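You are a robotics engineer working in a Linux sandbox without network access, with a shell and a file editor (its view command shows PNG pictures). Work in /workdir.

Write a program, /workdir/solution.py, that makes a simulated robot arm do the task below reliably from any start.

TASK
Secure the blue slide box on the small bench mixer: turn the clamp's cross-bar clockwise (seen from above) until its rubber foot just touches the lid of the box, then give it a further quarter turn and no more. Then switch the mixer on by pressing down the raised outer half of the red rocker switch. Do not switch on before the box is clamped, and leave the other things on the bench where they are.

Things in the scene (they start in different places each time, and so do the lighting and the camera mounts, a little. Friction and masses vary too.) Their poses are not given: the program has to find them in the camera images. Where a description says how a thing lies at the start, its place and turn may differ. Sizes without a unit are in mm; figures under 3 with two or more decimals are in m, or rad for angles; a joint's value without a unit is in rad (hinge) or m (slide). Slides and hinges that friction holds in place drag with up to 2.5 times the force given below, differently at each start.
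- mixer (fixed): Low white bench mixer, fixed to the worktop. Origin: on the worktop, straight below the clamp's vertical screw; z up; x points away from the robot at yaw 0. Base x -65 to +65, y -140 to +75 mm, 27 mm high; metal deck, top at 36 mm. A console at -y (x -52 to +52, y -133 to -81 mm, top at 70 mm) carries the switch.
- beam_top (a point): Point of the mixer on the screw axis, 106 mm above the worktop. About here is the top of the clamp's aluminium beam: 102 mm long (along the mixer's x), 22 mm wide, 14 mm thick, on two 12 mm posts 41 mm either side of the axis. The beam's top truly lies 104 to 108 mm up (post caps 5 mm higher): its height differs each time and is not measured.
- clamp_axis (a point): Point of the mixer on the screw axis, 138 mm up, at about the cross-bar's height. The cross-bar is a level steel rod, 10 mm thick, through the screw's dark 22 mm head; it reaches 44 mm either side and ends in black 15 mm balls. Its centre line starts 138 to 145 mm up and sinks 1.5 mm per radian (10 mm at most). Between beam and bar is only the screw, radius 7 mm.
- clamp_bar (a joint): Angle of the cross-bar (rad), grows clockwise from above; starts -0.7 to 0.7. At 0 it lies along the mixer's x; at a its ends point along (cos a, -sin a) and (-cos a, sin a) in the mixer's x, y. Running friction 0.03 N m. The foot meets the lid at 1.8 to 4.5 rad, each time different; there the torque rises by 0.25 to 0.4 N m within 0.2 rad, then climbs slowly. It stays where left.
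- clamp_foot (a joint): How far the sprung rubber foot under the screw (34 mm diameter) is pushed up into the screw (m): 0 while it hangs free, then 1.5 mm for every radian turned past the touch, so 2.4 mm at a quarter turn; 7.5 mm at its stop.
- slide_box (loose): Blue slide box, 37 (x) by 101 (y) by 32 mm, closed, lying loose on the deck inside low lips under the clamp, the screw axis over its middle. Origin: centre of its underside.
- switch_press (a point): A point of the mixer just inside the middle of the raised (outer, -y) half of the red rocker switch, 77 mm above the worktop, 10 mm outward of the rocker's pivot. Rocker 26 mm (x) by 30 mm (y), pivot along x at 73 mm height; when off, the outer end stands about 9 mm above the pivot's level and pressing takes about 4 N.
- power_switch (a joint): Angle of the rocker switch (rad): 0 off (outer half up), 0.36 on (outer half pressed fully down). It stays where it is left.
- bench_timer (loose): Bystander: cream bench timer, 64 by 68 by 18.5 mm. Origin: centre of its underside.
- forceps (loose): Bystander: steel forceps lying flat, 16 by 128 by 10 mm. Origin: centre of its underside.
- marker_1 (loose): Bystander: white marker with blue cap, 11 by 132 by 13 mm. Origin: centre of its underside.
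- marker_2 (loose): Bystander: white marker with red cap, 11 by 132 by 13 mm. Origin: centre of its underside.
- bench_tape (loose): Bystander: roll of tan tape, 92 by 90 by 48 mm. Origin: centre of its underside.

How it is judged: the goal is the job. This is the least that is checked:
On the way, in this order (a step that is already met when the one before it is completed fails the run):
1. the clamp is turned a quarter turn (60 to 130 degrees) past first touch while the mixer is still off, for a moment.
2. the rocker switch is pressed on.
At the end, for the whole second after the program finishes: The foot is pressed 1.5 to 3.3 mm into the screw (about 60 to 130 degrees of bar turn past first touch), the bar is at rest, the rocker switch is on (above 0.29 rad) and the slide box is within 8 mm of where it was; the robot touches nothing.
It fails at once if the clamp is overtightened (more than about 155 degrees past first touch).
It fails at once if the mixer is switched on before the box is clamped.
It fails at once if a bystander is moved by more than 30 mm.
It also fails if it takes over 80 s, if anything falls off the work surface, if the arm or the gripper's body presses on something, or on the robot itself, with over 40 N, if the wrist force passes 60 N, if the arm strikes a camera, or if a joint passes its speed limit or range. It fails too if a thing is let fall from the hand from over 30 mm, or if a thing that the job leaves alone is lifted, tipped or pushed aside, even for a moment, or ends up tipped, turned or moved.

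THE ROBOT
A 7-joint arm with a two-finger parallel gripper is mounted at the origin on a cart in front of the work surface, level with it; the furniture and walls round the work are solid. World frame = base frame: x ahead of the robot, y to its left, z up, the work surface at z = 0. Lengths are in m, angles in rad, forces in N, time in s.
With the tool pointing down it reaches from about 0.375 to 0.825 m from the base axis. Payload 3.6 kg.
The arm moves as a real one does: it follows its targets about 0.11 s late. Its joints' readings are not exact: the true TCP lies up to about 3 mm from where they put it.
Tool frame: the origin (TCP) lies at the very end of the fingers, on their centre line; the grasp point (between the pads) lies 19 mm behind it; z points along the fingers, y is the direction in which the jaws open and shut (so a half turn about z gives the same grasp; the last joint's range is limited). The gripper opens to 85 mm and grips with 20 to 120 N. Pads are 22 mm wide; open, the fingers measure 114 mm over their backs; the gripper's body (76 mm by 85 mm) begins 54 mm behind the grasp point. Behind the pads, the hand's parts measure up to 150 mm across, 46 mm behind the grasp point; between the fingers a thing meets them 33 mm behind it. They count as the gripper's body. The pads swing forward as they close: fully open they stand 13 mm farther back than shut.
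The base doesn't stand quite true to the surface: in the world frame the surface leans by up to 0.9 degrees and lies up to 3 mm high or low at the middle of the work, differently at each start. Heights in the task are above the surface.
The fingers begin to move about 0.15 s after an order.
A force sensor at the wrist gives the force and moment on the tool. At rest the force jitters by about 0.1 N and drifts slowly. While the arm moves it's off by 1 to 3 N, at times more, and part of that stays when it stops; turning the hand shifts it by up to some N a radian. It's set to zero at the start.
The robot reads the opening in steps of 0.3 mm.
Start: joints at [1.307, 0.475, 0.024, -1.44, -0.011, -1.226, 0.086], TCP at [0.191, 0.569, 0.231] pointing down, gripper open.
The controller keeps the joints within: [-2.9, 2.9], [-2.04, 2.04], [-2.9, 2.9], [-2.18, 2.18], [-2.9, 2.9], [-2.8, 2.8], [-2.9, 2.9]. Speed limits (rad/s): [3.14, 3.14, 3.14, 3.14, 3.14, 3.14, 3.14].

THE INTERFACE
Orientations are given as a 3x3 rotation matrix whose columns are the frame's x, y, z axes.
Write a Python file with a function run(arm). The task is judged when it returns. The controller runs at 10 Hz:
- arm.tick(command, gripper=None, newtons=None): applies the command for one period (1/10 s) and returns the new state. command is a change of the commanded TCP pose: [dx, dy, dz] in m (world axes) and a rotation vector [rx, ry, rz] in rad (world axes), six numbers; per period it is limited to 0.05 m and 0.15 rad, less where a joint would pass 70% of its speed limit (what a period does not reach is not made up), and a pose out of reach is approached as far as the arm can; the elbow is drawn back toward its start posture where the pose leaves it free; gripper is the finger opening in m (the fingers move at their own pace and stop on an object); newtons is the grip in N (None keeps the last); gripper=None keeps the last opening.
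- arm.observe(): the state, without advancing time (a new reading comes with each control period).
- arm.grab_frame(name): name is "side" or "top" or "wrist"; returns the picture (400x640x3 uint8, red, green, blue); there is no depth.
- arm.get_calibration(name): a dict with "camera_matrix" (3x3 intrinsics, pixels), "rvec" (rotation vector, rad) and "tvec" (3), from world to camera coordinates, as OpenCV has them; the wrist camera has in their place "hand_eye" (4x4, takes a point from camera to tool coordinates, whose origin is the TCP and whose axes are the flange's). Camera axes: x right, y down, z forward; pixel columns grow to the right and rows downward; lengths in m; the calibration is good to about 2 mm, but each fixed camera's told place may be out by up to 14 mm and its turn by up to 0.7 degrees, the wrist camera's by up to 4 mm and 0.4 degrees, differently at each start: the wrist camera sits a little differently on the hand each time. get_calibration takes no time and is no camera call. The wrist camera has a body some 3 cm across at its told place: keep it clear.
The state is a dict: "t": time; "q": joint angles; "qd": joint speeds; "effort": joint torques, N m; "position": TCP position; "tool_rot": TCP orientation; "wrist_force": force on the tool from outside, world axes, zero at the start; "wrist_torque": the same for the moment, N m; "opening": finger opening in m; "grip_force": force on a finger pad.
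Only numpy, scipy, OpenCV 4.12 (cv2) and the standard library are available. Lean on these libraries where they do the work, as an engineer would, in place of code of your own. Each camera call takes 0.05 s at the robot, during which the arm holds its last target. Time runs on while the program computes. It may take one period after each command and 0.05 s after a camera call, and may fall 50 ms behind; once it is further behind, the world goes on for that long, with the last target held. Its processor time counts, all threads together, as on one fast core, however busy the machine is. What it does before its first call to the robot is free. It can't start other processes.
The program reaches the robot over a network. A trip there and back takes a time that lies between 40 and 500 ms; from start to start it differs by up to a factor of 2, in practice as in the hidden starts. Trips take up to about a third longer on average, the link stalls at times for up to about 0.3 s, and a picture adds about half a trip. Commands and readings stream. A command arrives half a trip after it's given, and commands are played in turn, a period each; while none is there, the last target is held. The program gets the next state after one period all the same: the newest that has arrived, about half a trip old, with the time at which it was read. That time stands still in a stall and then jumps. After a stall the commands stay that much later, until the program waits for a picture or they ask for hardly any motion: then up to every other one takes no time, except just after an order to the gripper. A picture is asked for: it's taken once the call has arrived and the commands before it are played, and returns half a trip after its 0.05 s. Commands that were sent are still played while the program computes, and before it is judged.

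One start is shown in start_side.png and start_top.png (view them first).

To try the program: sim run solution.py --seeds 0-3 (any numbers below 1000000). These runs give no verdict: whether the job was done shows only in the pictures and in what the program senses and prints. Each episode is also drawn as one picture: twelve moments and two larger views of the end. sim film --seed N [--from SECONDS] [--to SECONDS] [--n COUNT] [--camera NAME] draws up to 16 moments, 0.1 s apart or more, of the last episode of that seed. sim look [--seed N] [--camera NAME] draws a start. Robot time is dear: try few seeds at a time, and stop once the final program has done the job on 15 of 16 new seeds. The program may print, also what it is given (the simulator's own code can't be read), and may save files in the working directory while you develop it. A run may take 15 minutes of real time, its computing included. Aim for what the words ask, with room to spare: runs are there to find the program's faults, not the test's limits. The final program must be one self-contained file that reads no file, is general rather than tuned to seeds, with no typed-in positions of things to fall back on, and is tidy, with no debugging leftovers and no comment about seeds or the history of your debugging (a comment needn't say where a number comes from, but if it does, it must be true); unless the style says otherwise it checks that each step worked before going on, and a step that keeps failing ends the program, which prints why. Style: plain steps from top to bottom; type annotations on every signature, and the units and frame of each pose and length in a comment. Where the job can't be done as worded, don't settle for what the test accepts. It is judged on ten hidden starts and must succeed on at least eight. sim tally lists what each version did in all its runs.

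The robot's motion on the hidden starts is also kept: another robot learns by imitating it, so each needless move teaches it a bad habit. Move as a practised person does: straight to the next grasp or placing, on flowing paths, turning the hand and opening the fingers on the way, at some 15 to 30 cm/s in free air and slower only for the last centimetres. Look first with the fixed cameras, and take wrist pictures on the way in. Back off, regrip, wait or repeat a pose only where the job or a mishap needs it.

View /workdir/start_side.png

View /workdir/start_top.png

```bash
cd /workdir; ls -la; sim --help; sim run --help; sim look --help; sim film --help; nproc; python3 -V
```

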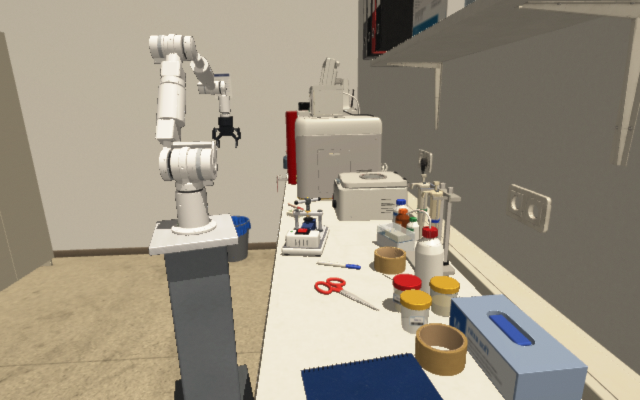

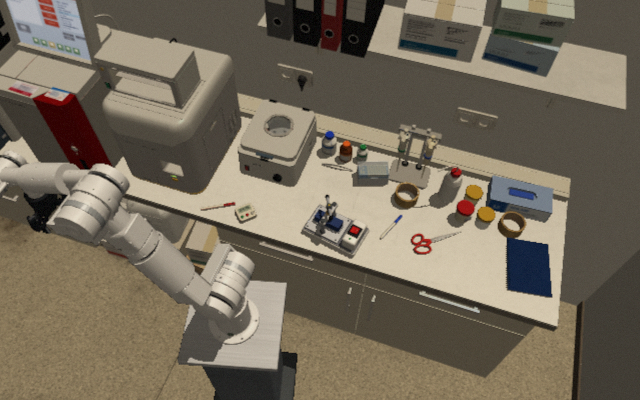

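```text
total 736
drwxr-xr-x  3 agent agent   4096 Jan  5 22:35 .
drwxr-xr-x 23 root  root    4096 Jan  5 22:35 ..
drwxr-xr-x  2 agent agent   4096 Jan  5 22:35 pics
-rw-r--r--  1 agent agent 305272 Jan  1  1970 start_side.png
-rw-r--r--  1 agent agent 432841 Jan  1  1970 start_top.png
usage: sim [-h] {run,look,film,tally} ...

positional arguments:
  {run,look,film,tally}

options:
  -h, --help            show this help message and exit
usage: sim run [-h] [--seeds SEEDS] [--film] program

positional arguments:
  program

options:
  -h, --help     show this help message and exit
  --seeds SEEDS
  --film
usage: sim look [-h] [--seed SEED] [--camera CAMERA]

options:
  -h, --help       show this help message and exit
  --seed SEED
  --camera CAMERA
usage: sim film [-h] [--seed SEED] [--from START] [--to STOP] [--n N]
                [--camera CAMERA]

options:
  -h, --help       show this help message and exit
  --seed SEED
  --from START
  --to STOP
  --n N
  --camera CAMERA
4
Python 3.13.15
```

```bash
cd /workdir; ls pics; sim tally; for s in 0 1 2; do sim look --seed $s; done; sim look --seed 0 --camera wrist; ls pics; python3 -c "import cv2,scipy,numpy;print(cv2.__version__,scipy.__version__)"; pip list 2>/dev/null
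```

```text
no runs yet
picture: /workdir/pics/look_1.png
picture: /workdir/pics/look_2.png
picture: /workdir/pics/look_3.png
picture: /workdir/pics/look_4.png
look_1.png
look_2.png
look_3.png
look_4.png
4.12.0 1.16.1
```

View /workdir/pics/look_1.png

View /workdir/pics/look_2.png

View /workdir/pics/look_3.png

View /workdir/pics/look_4.png

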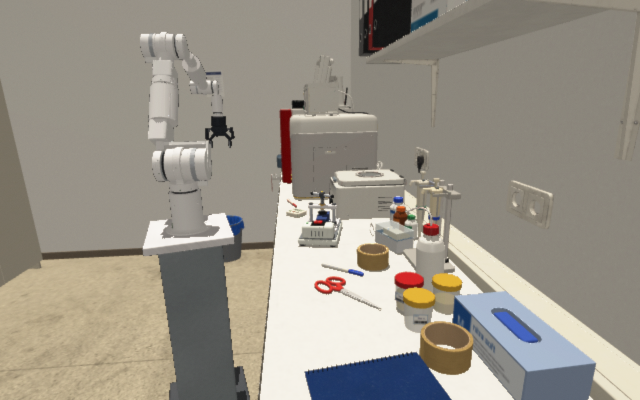

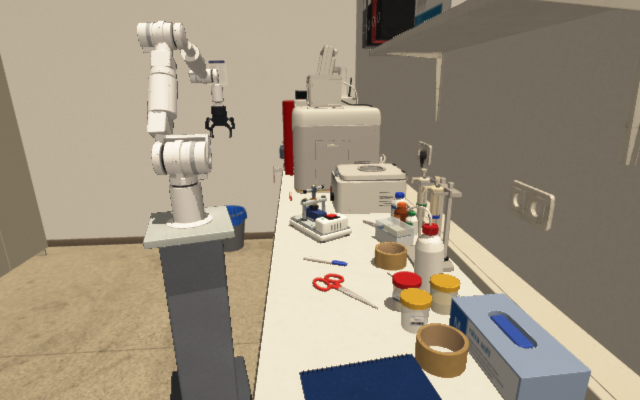

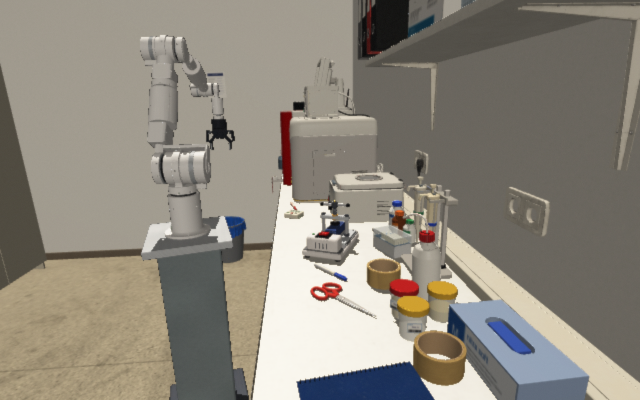

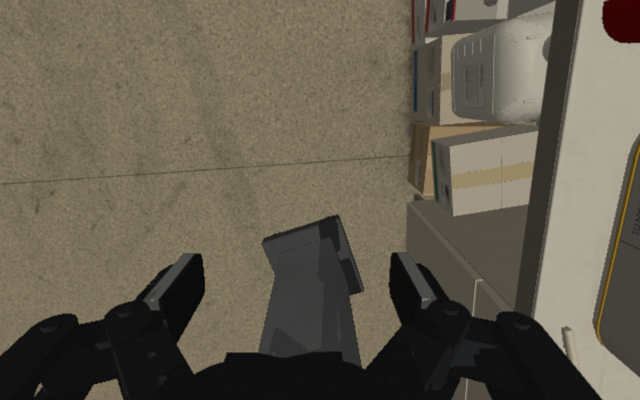

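```bash
cd /workdir; mkdir -p dev data; cat > dev/probe0.py <<'E'
import numpy as np, cv2, pickle, os
def run(arm):
    d={'state':arm.observe()}
    for n in ('side','top','wrist'):
        d[n]=arm.grab_frame(n); d['c_'+n]=arm.get_calibration(n)
    k=len([f for f in os.listdir('data') if f.startswith('p0_')])
    pickle.dump(d,open(f'data/p0_{k}.pkl','wb'))
    np.set_printoptions(precision=4,suppress=True)
    print(k,d['state']); print(arm.observe()['t'])
    for n in ('side','top','wrist'): print(n,d['c_'+n])
E
sim run dev/probe0.py --seeds 0; ls data . pics; for s in 0 1 2 3 4 5 6 7 8 9 10 11; do sim look --seed $s --camera top; done
```

```text
seed 0: ran (1.69 s)
  peaks (forces smoothed over 0.04 s; joint_speed as a share of its limit): {'wrist_N': 0.01, 'joint_speed': 0.0}
  printed:
    0 {'t': 0.0, 'q': array([ 1.3056,  0.4793,  0.0265, -1.4404, -0.0114, -1.224 ,  0.0842]), 'qd': array([-0.002 , -0.0007, -0.0017,  0.0004,  0.0008,  0.0035,  0.0006]), 'effort': array([ -0.1077, -37.0616,  -2.3391,  18.9005,  -1.6922,   0.0916,
             0.0457]), 'position': array([0.1907, 0.5696, 0.2288]), 'tool_rot': array([[ 0.316 ,  0.9488, -0.0019],
           [ 0.9488, -0.316 , -0.0015],
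           [-0.0021, -0.0013, -1.    ]]), 'wrist_force': array([0., 0., 0.]), 'wrist_torque': array([-0.0044, -0.0029, -0.0067]), 'grip_force': 0.0, 'opening': 0.0855}
    0.3667
    side {'camera_matrix': array([[368.8595,   0.    , 321.5584],
           [  0.    , 368.8595, 202.6074],
           [  0.    ,   0.    ,   1.    ]]), 'rvec': array([ 1.8028, -0.3404,  0.216 ]), 'tvec': array([-0.5046,  0.1005,  1.413 ])}
    top {'camera_matrix': array([[523.1887,   0.    , 313.0457],
           [  0.    , 523.1887, 192.226 ],
           [  0.    ,   0.    ,   1.    ]]), 'rvec': array([ 1.9233, -1.794 ,  0.5649]), 'tvec': array([-0.2576,  0.4371,  1.7239])}
    wrist {'camera_matrix': array([[312.8283,   0.    , 315.7521],
           [  0.    , 312.8283, 193.7751],
           [  0.    ,   0.    ,   1.    ]]), 'hand_eye': array([[ 0.0002, -0.9583, -0.2857,  0.0738],
           [ 1.    ,  0.0004, -0.0006,  0.0102],
           [ 0.0007, -0.2857,  0.9583, -0.1429],
           [ 0.    ,  0.    ,  0.    ,  1.    ]])}
1 run
.:
data
dev
pics
start_side.png
start_top.png

data:
p0_0.pkl

pics:
look_1.png
look_2.png
look_3.png
look_4.png
picture: /workdir/pics/look_5.png
picture: /workdir/pics/look_6.png
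picture: /workdir/pics/look_7.png
picture: /workdir/pics/look_8.png
picture: /workdir/pics/look_9.png
picture: /workdir/pics/look_10.png
picture: /workdir/pics/look_11.png
picture: /workdir/pics/look_12.png
picture: /workdir/pics/look_13.png
picture: /workdir/pics/look_14.png
picture: /workdir/pics/look_15.png
picture: /workdir/pics/look_16.png
```

```bash
cd /workdir; python3 -c "
import cv2,numpy as np
ims=[cv2.resize(cv2.imread(f'pics/look_{i}.png')[150:290,260:420],None,fx=3,fy=3,interpolation=cv2.INTER_CUBIC) for i in range(5,17)]
cv2.imwrite('data/m.png',np.vstack([np.hstack(ims[i:i+4]) for i in (0,4,8)]))
"
```

View /workdir/data/m.png

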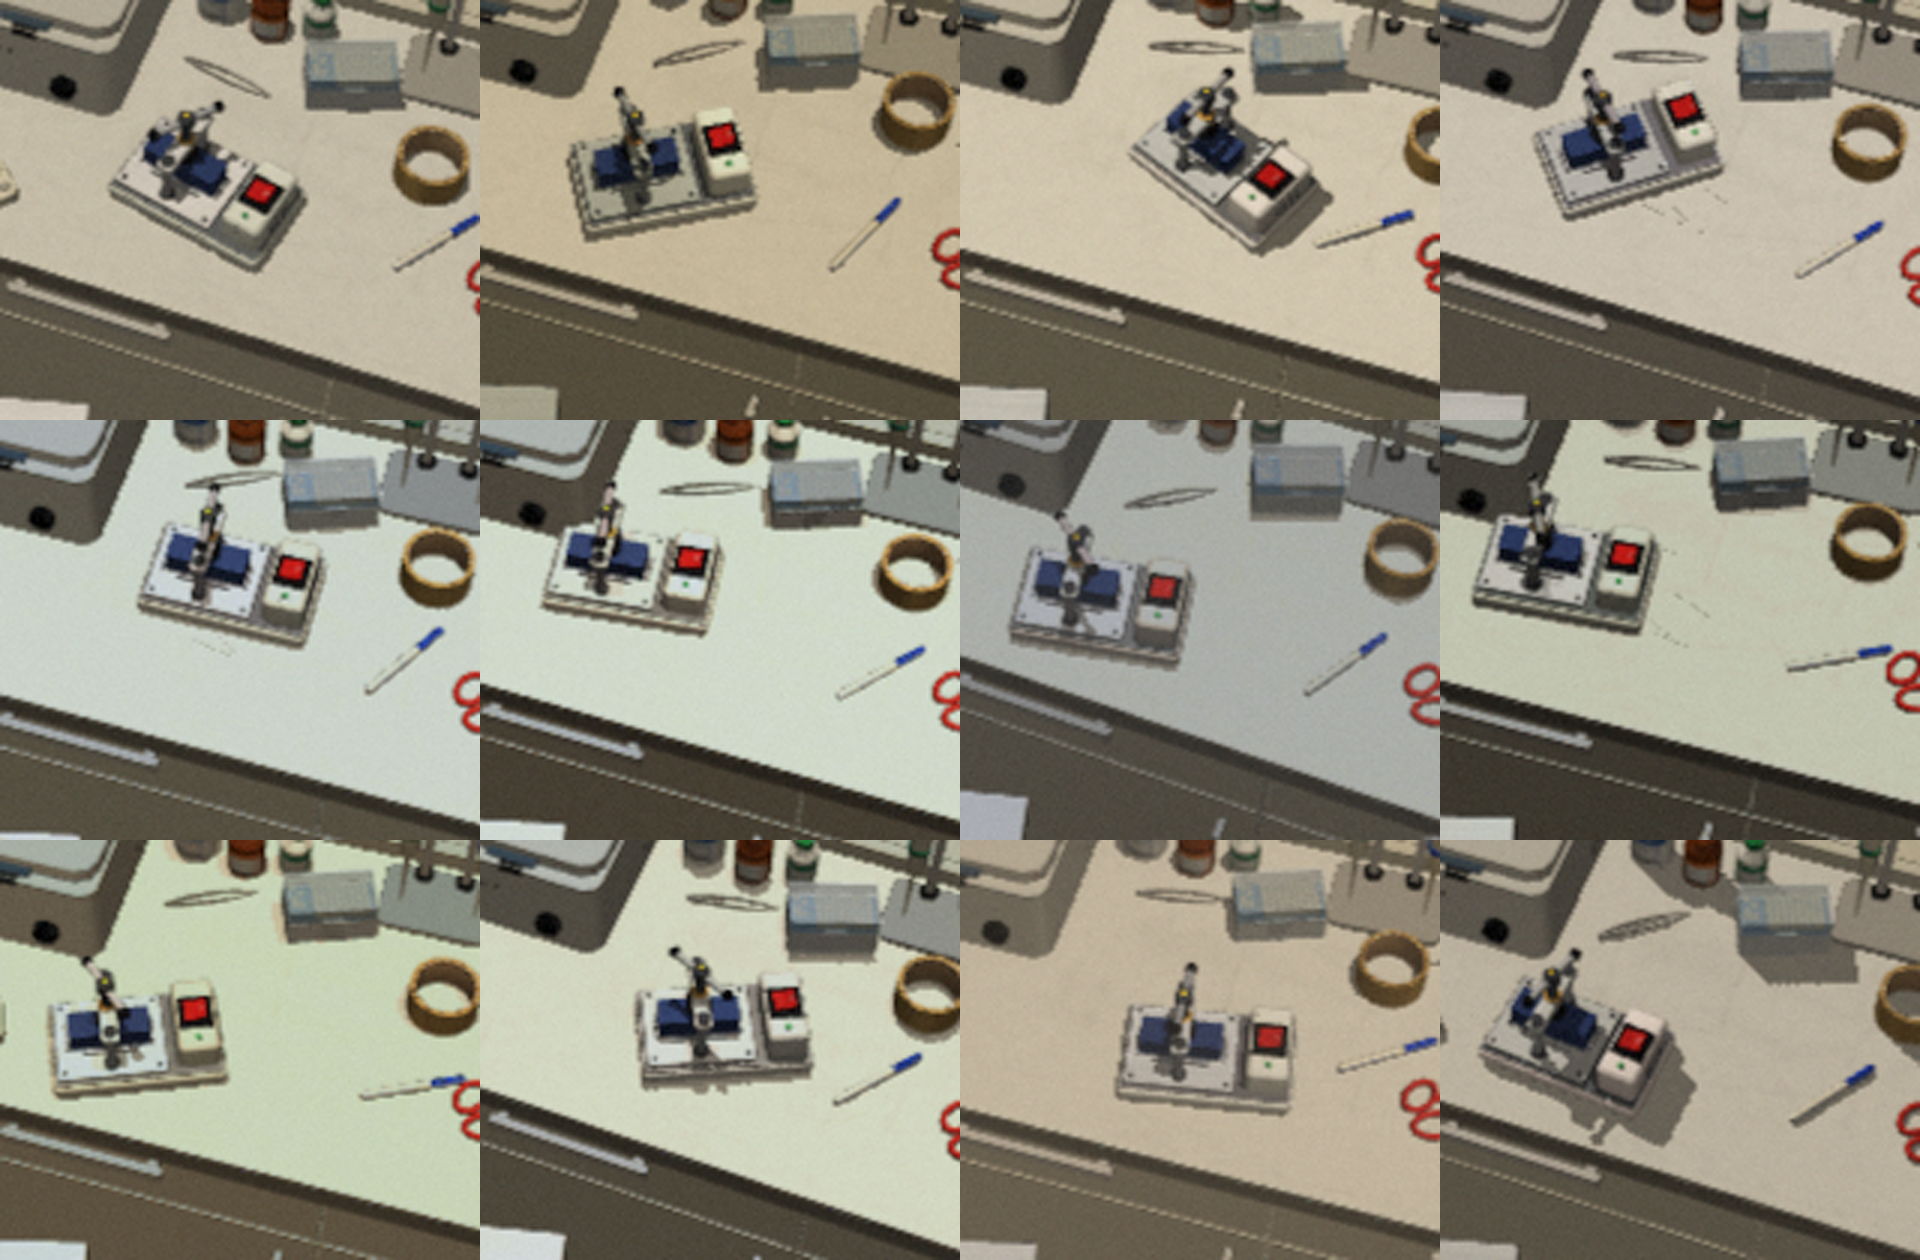

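```bash
cd /workdir; cat > dev/lay.py <<'E'
import pickle,cv2,numpy as np
np.set_printoptions(precision=3,suppress=True)
d=pickle.load(open('data/p0_0.pkl','rb'))
out=[]
for n in('top','side'):
    c=d['c_'+n];im=cv2.resize(d[n][...,::-1],None,fx=2.5,fy=2.5,interpolation=cv2.INTER_CUBIC)
    R=cv2.Rodrigues(c['rvec'])[0];print(n,-R.T@c['tvec'])
    for x in np.arange(.2,.9,.1):
      for y in np.arange(-.3,.9,.1):
        p=cv2.projectPoints(np.array([[x,y,0.]]),c['rvec'],c['tvec'],c['camera_matrix'],None)[0].ravel()*2.5
        p=tuple(int(v) for v in p);cv2.circle(im,p,3,(0,200,0),-1)
        if n=='top' or abs(y-.4)<.01:cv2.putText(im,f'{x*10:.0f},{y*10:.0f}',p,0,.45,(255,0,255))
    out.append(im)
cv2.imwrite('data/m.png',np.vstack(out))
E
python3 dev/lay.py
```

View /workdir/data/m.png

```text
top [-0.619 -0.312  1.658]
side [ 0.03  -1.437  0.442]
```

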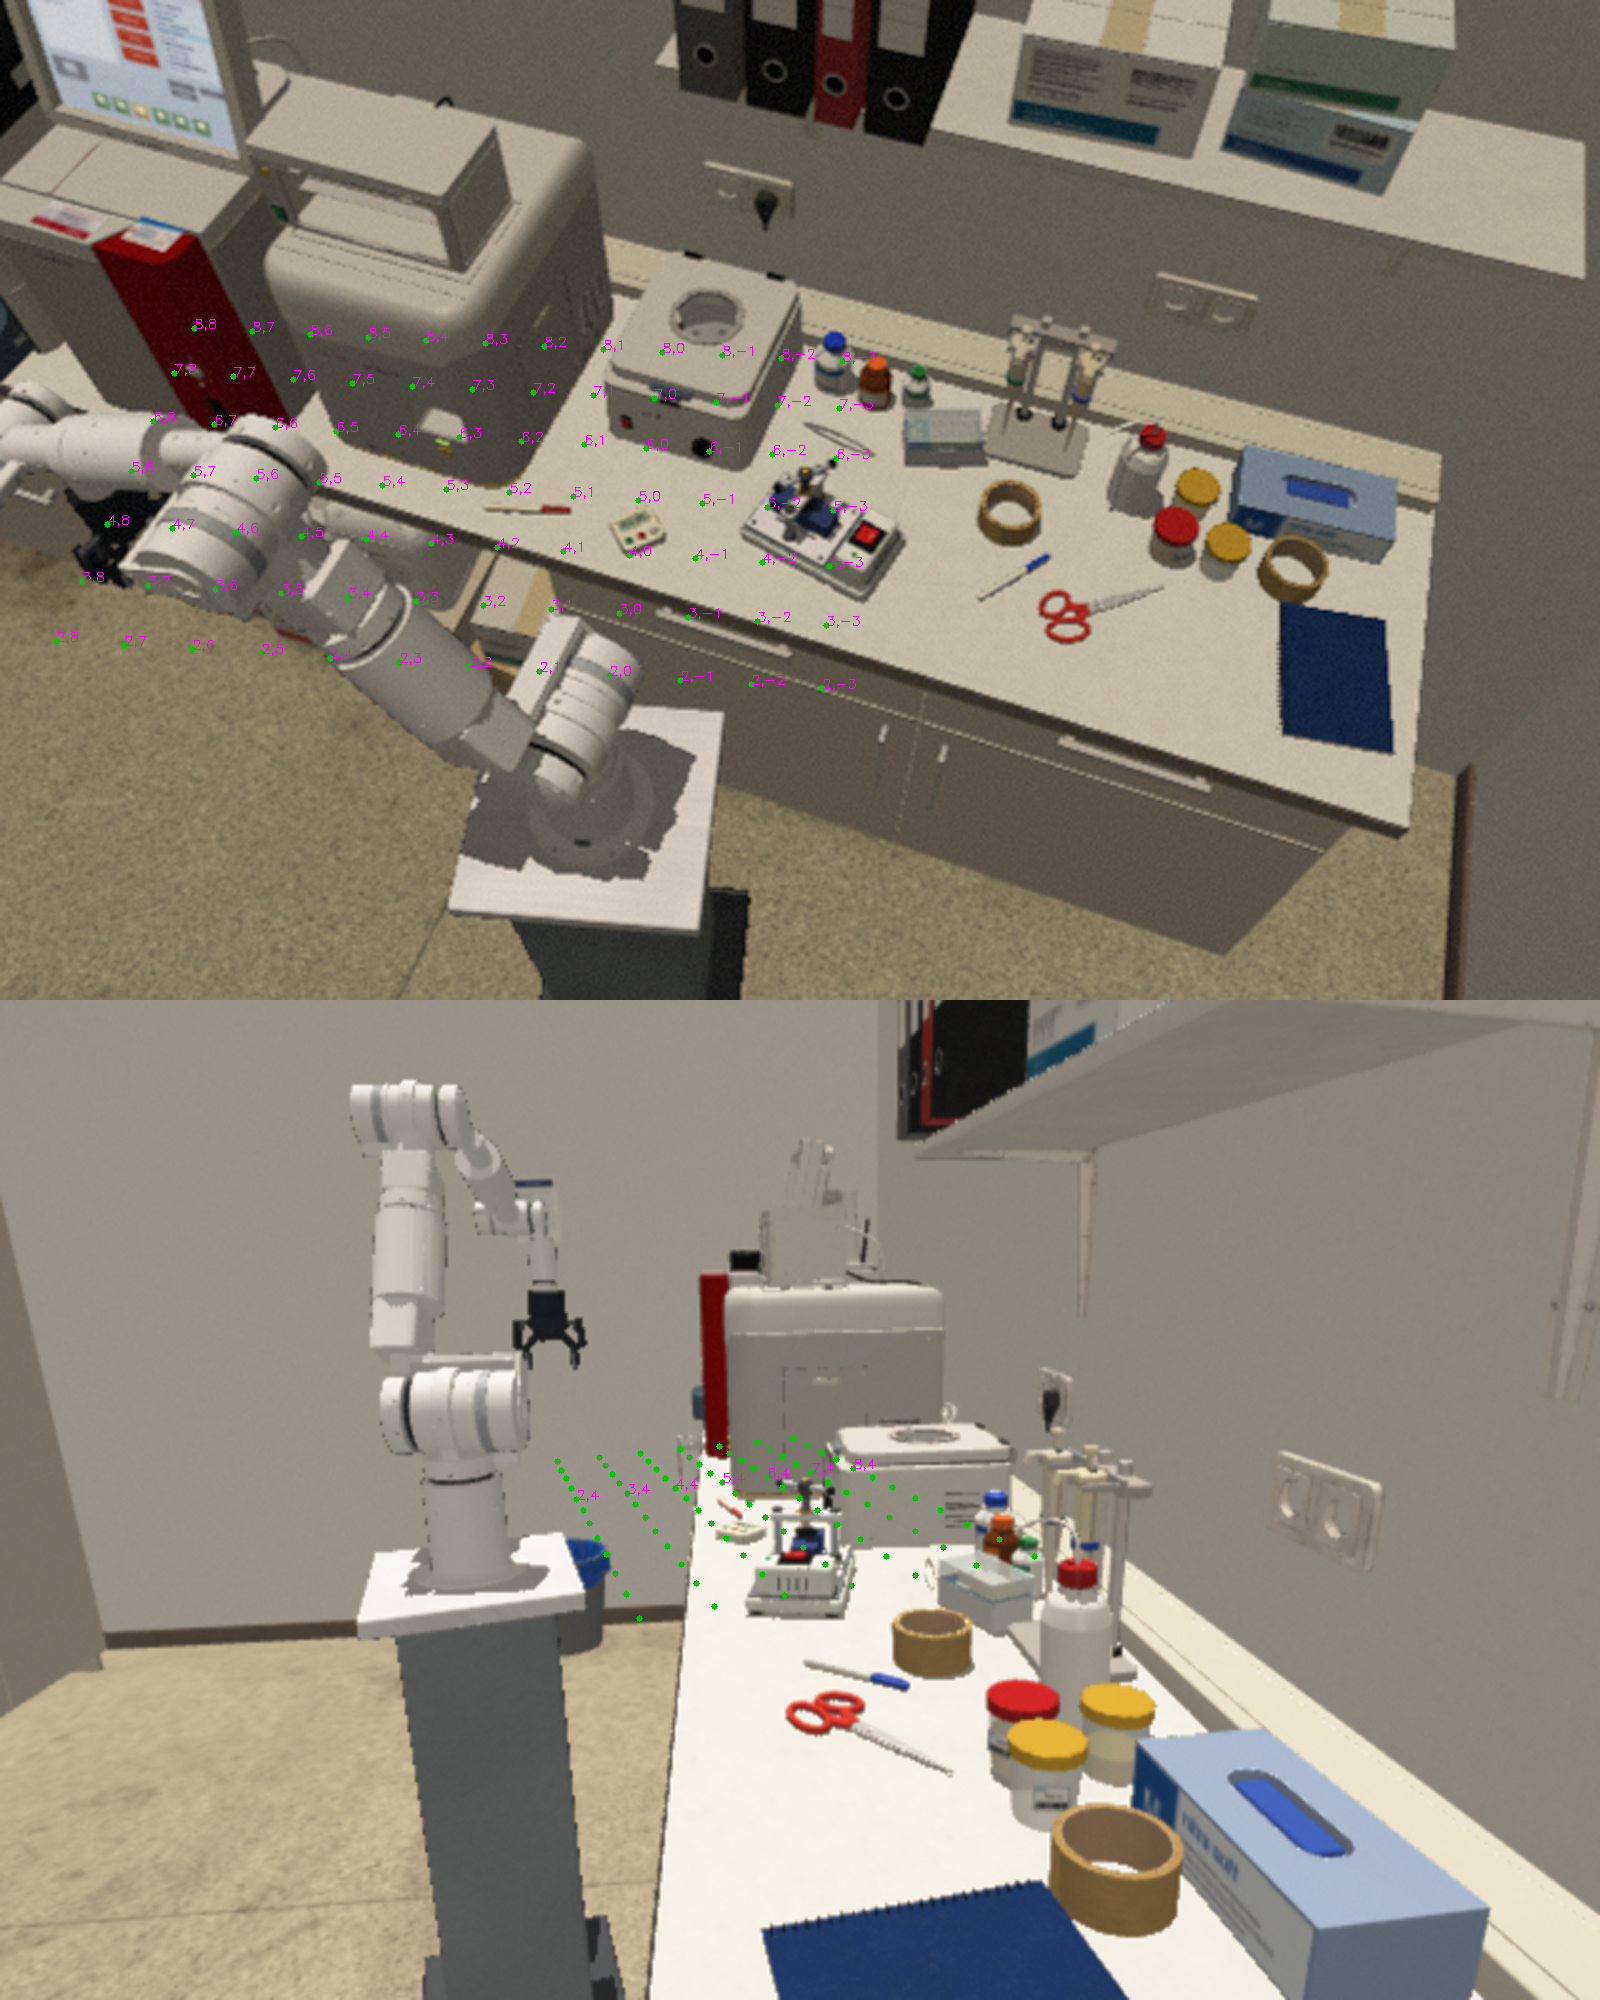

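```bash
cd /workdir; cat > dev/base.py <<'E'
import numpy as np, cv2, pickle, os
from scipy.spatial.transform import Rotation as Rot
def fixed(c):
    R=cv2.Rodrigues(np.asarray(c['rvec'],float))[0]; return c['camera_matrix'],R.T,-R.T@np.ravel(c['tvec'])
def onplane(cam,px,z):
    K,R,o=cam; px=np.atleast_2d(px); d=np.c_[px,np.ones(len(px))]@np.linalg.inv(K).T@R.T
    return o+d*((z-o[2])/d[:,2:3])
def coarse(im,cam):
    h=cv2.cvtColor(im,cv2.COLOR_RGB2HSV)
    red=((h[...,0]<7)|(h[...,0]>172))&(h[...,1]>140)&(h[...,2]>70)
    blue=(h[...,0]>102)&(h[...,0]<128)&(h[...,1]>80)&(h[...,2]>30)
    B=onplane(cam,np.argwhere(blue)[:,::-1],.06)[:,:2]
    n,l,st,ce=cv2.connectedComponentsWithStats(red.astype(np.uint8));out=[]
    for i in range(1,n):
        if st[i,4]<15: continue
        P=onplane(cam,np.argwhere(l==i)[:,::-1],.077)[:,:2]
        sz=cv2.minAreaRect(P.astype(np.float32))[1]; s=P.mean(0)
        d=np.linalg.norm(B-s,axis=1); b=B[(d>.04)&(d<.175)]
        if len(b)<20: continue
        c,bs,_=cv2.minAreaRect(b.astype(np.float32))
        err=np.abs(np.sort(sz)-[.026,.03]).sum()+np.abs(np.sort(bs)-[.045,.101]).sum()+abs(np.linalg.norm(c-s)-.107)
        out.append((err,np.array(c),s,len(b)))
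    return sorted(out,key=lambda o:o[0])
def down(y): return np.array([[np.cos(y),np.sin(y),0],[np.sin(y),-np.cos(y),0],[0,0,-1]])
class M:
    def __init__(s,arm):
        s.arm=arm; s.st=arm.observe(); s.p=s.st['position'].copy(); s.R=s.st['tool_rot'].copy(); s.log=[]
    def step(s,p,R,g=None):
        s.st=s.arm.tick(np.r_[p-s.p,Rot.from_matrix(R@s.R.T).as_rotvec()],gripper=g); s.p=np.array(p); s.R=R
        s.log.append((s.p,s.R,s.st))
    def go(s,p,yaw,T,via=None,g=None):
        p0=s.p;p=np.array(p);R0=s.R;rv=Rot.from_matrix(down(yaw)@R0.T).as_rotvec();n=int(T*10)
        via=(p0+p)/2 if via is None else np.array(via)
        for i in range(1,n+1):
            u=i/n;u=u*u*(3-2*u)
            s.step((1-u)**2*p0+2*u*(1-u)*via+u*u*p,Rot.from_rotvec(rv*u).as_matrix()@R0,g if i==1 else None)
    def hold(s,n):
        for _ in range(n): s.step(s.p,s.R)
E
cat > dev/t1.py <<'E'
from base import *
np.set_printoptions(precision=3,suppress=True)
d=pickle.load(open('data/p0_0.pkl','rb'))
for i in range(5,17):
    print(coarse(cv2.imread(f'pics/look_{i}.png')[...,::-1].copy(),fixed(d['c_top']))[:2])
E
python3 dev/t1.py
cp dev/base.py dev/probe1.py; cat >> dev/probe1.py <<'E'
def run(arm):
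    m=M(arm); top=arm.grab_frame('top'); e,c,s,_=coarse(top,fixed(arm.get_calibration('top')))[0]
    yaw=np.arctan2(*(c-s)[::-1])-np.pi/2; print(c,s,yaw)
    ex=np.array([np.cos(yaw),np.sin(yaw)]);ey=np.array([-ex[1],ex[0]]); pics=[]
    def pic():
        m.hold(3); im=arm.grab_frame('wrist'); pics.append((im,arm.observe(),m.p,m.R)); m.hold(1)
    m.go([*(c-.04*ex),.22],yaw,4.5,via=[.38,.2,.23],g=0); pic()
    m.go([*(c-.04*ex-.03*ey),.185],yaw,.8); pic()
    m.go([*(c+.04*ey),.185],yaw-1.57,2); pic()
    m.go([*(c+.09*ey),.2],yaw-1.57,.8); pic()
    side=arm.grab_frame('side')
    k=len([f for f in os.listdir('data') if f.startswith('p1_')])
    pickle.dump(dict(pics=pics,log=m.log,cal=arm.get_calibration('wrist'),c=c,s=s,side=side),open(f'data/p1_{k}.pkl','wb'))
E
```

```text
[(np.float64(0.014949400306414892), array([ 0.462, -0.258]), array([ 0.413, -0.35 ]), 191), (np.float64(0.11965036579879818), array([ 0.484, -0.919]), array([ 0.458, -0.794]), 160)]
[(np.float64(0.012890006560828112), array([ 0.459, -0.221]), array([ 0.492, -0.324]), 197), (np.float64(0.12716028219141384), array([ 0.539, -0.905]), array([ 0.508, -0.78 ]), 145)]
[(np.float64(0.1274078639083466), array([ 0.53 , -0.905]), array([ 0.498, -0.78 ]), 153), (np.float64(0.2052889192981281), array([0.954, 0.916]), array([0.91 , 1.058]), 24)]
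[(np.float64(0.010273208344481973), array([ 0.492, -0.228]), array([ 0.536, -0.325]), 194), (np.float64(0.11690345991224582), array([ 0.504, -0.911]), array([ 0.477, -0.788]), 159)]
[(np.float64(0.00866399734160873), array([ 0.498, -0.282]), array([ 0.478, -0.386]), 209), (np.float64(0.1462157842081312), array([ 0.542, -0.909]), array([ 0.476, -0.776]), 340)]
[(np.float64(0.012279601335921268), array([ 0.496, -0.181]), array([ 0.487, -0.286]), 157), (np.float64(0.15105679931417546), array([ 0.536, -0.906]), array([ 0.471, -0.773]), 290)]
[(np.float64(0.01579208261599081), array([ 0.46 , -0.173]), array([ 0.442, -0.278]), 132), (np.float64(0.13397458852701205), array([ 0.528, -0.904]), array([ 0.472, -0.771]), 140)]
[(np.float64(0.009605733580313008), array([ 0.511, -0.148]), array([ 0.491, -0.253]), 155), (np.float64(0.11995343669458494), array([ 0.541, -0.894]), array([ 0.508, -0.768]), 156)]
[(np.float64(0.011207921578652375), array([ 0.416, -0.167]), array([ 0.44 , -0.269]), 191), (np.float64(0.1356066722025638), array([ 0.555, -0.902]), array([ 0.492, -0.772]), 161)]
[(np.float64(0.15817588256180928), array([ 0.425, -0.901]), array([ 0.45 , -0.787]), 160), (np.float64(0.19898396974861032), array([ 0.393, -0.551]), array([ 0.293, -0.62 ]), 25)]
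[(np.float64(0.20261842734346563), array([0.9  , 0.935]), array([0.854, 1.075]), 25), (np.float64(0.2667545785825217), array([0.897, 0.923]), array([0.822, 0.91 ]), 32)]
[(np.float64(0.01332998372161338), array([ 0.432, -0.171]), array([ 0.395, -0.269]), 180), (np.float64(0.11855352263673288), array([ 0.476, -0.906]), array([ 0.451, -0.783]), 163)]
```

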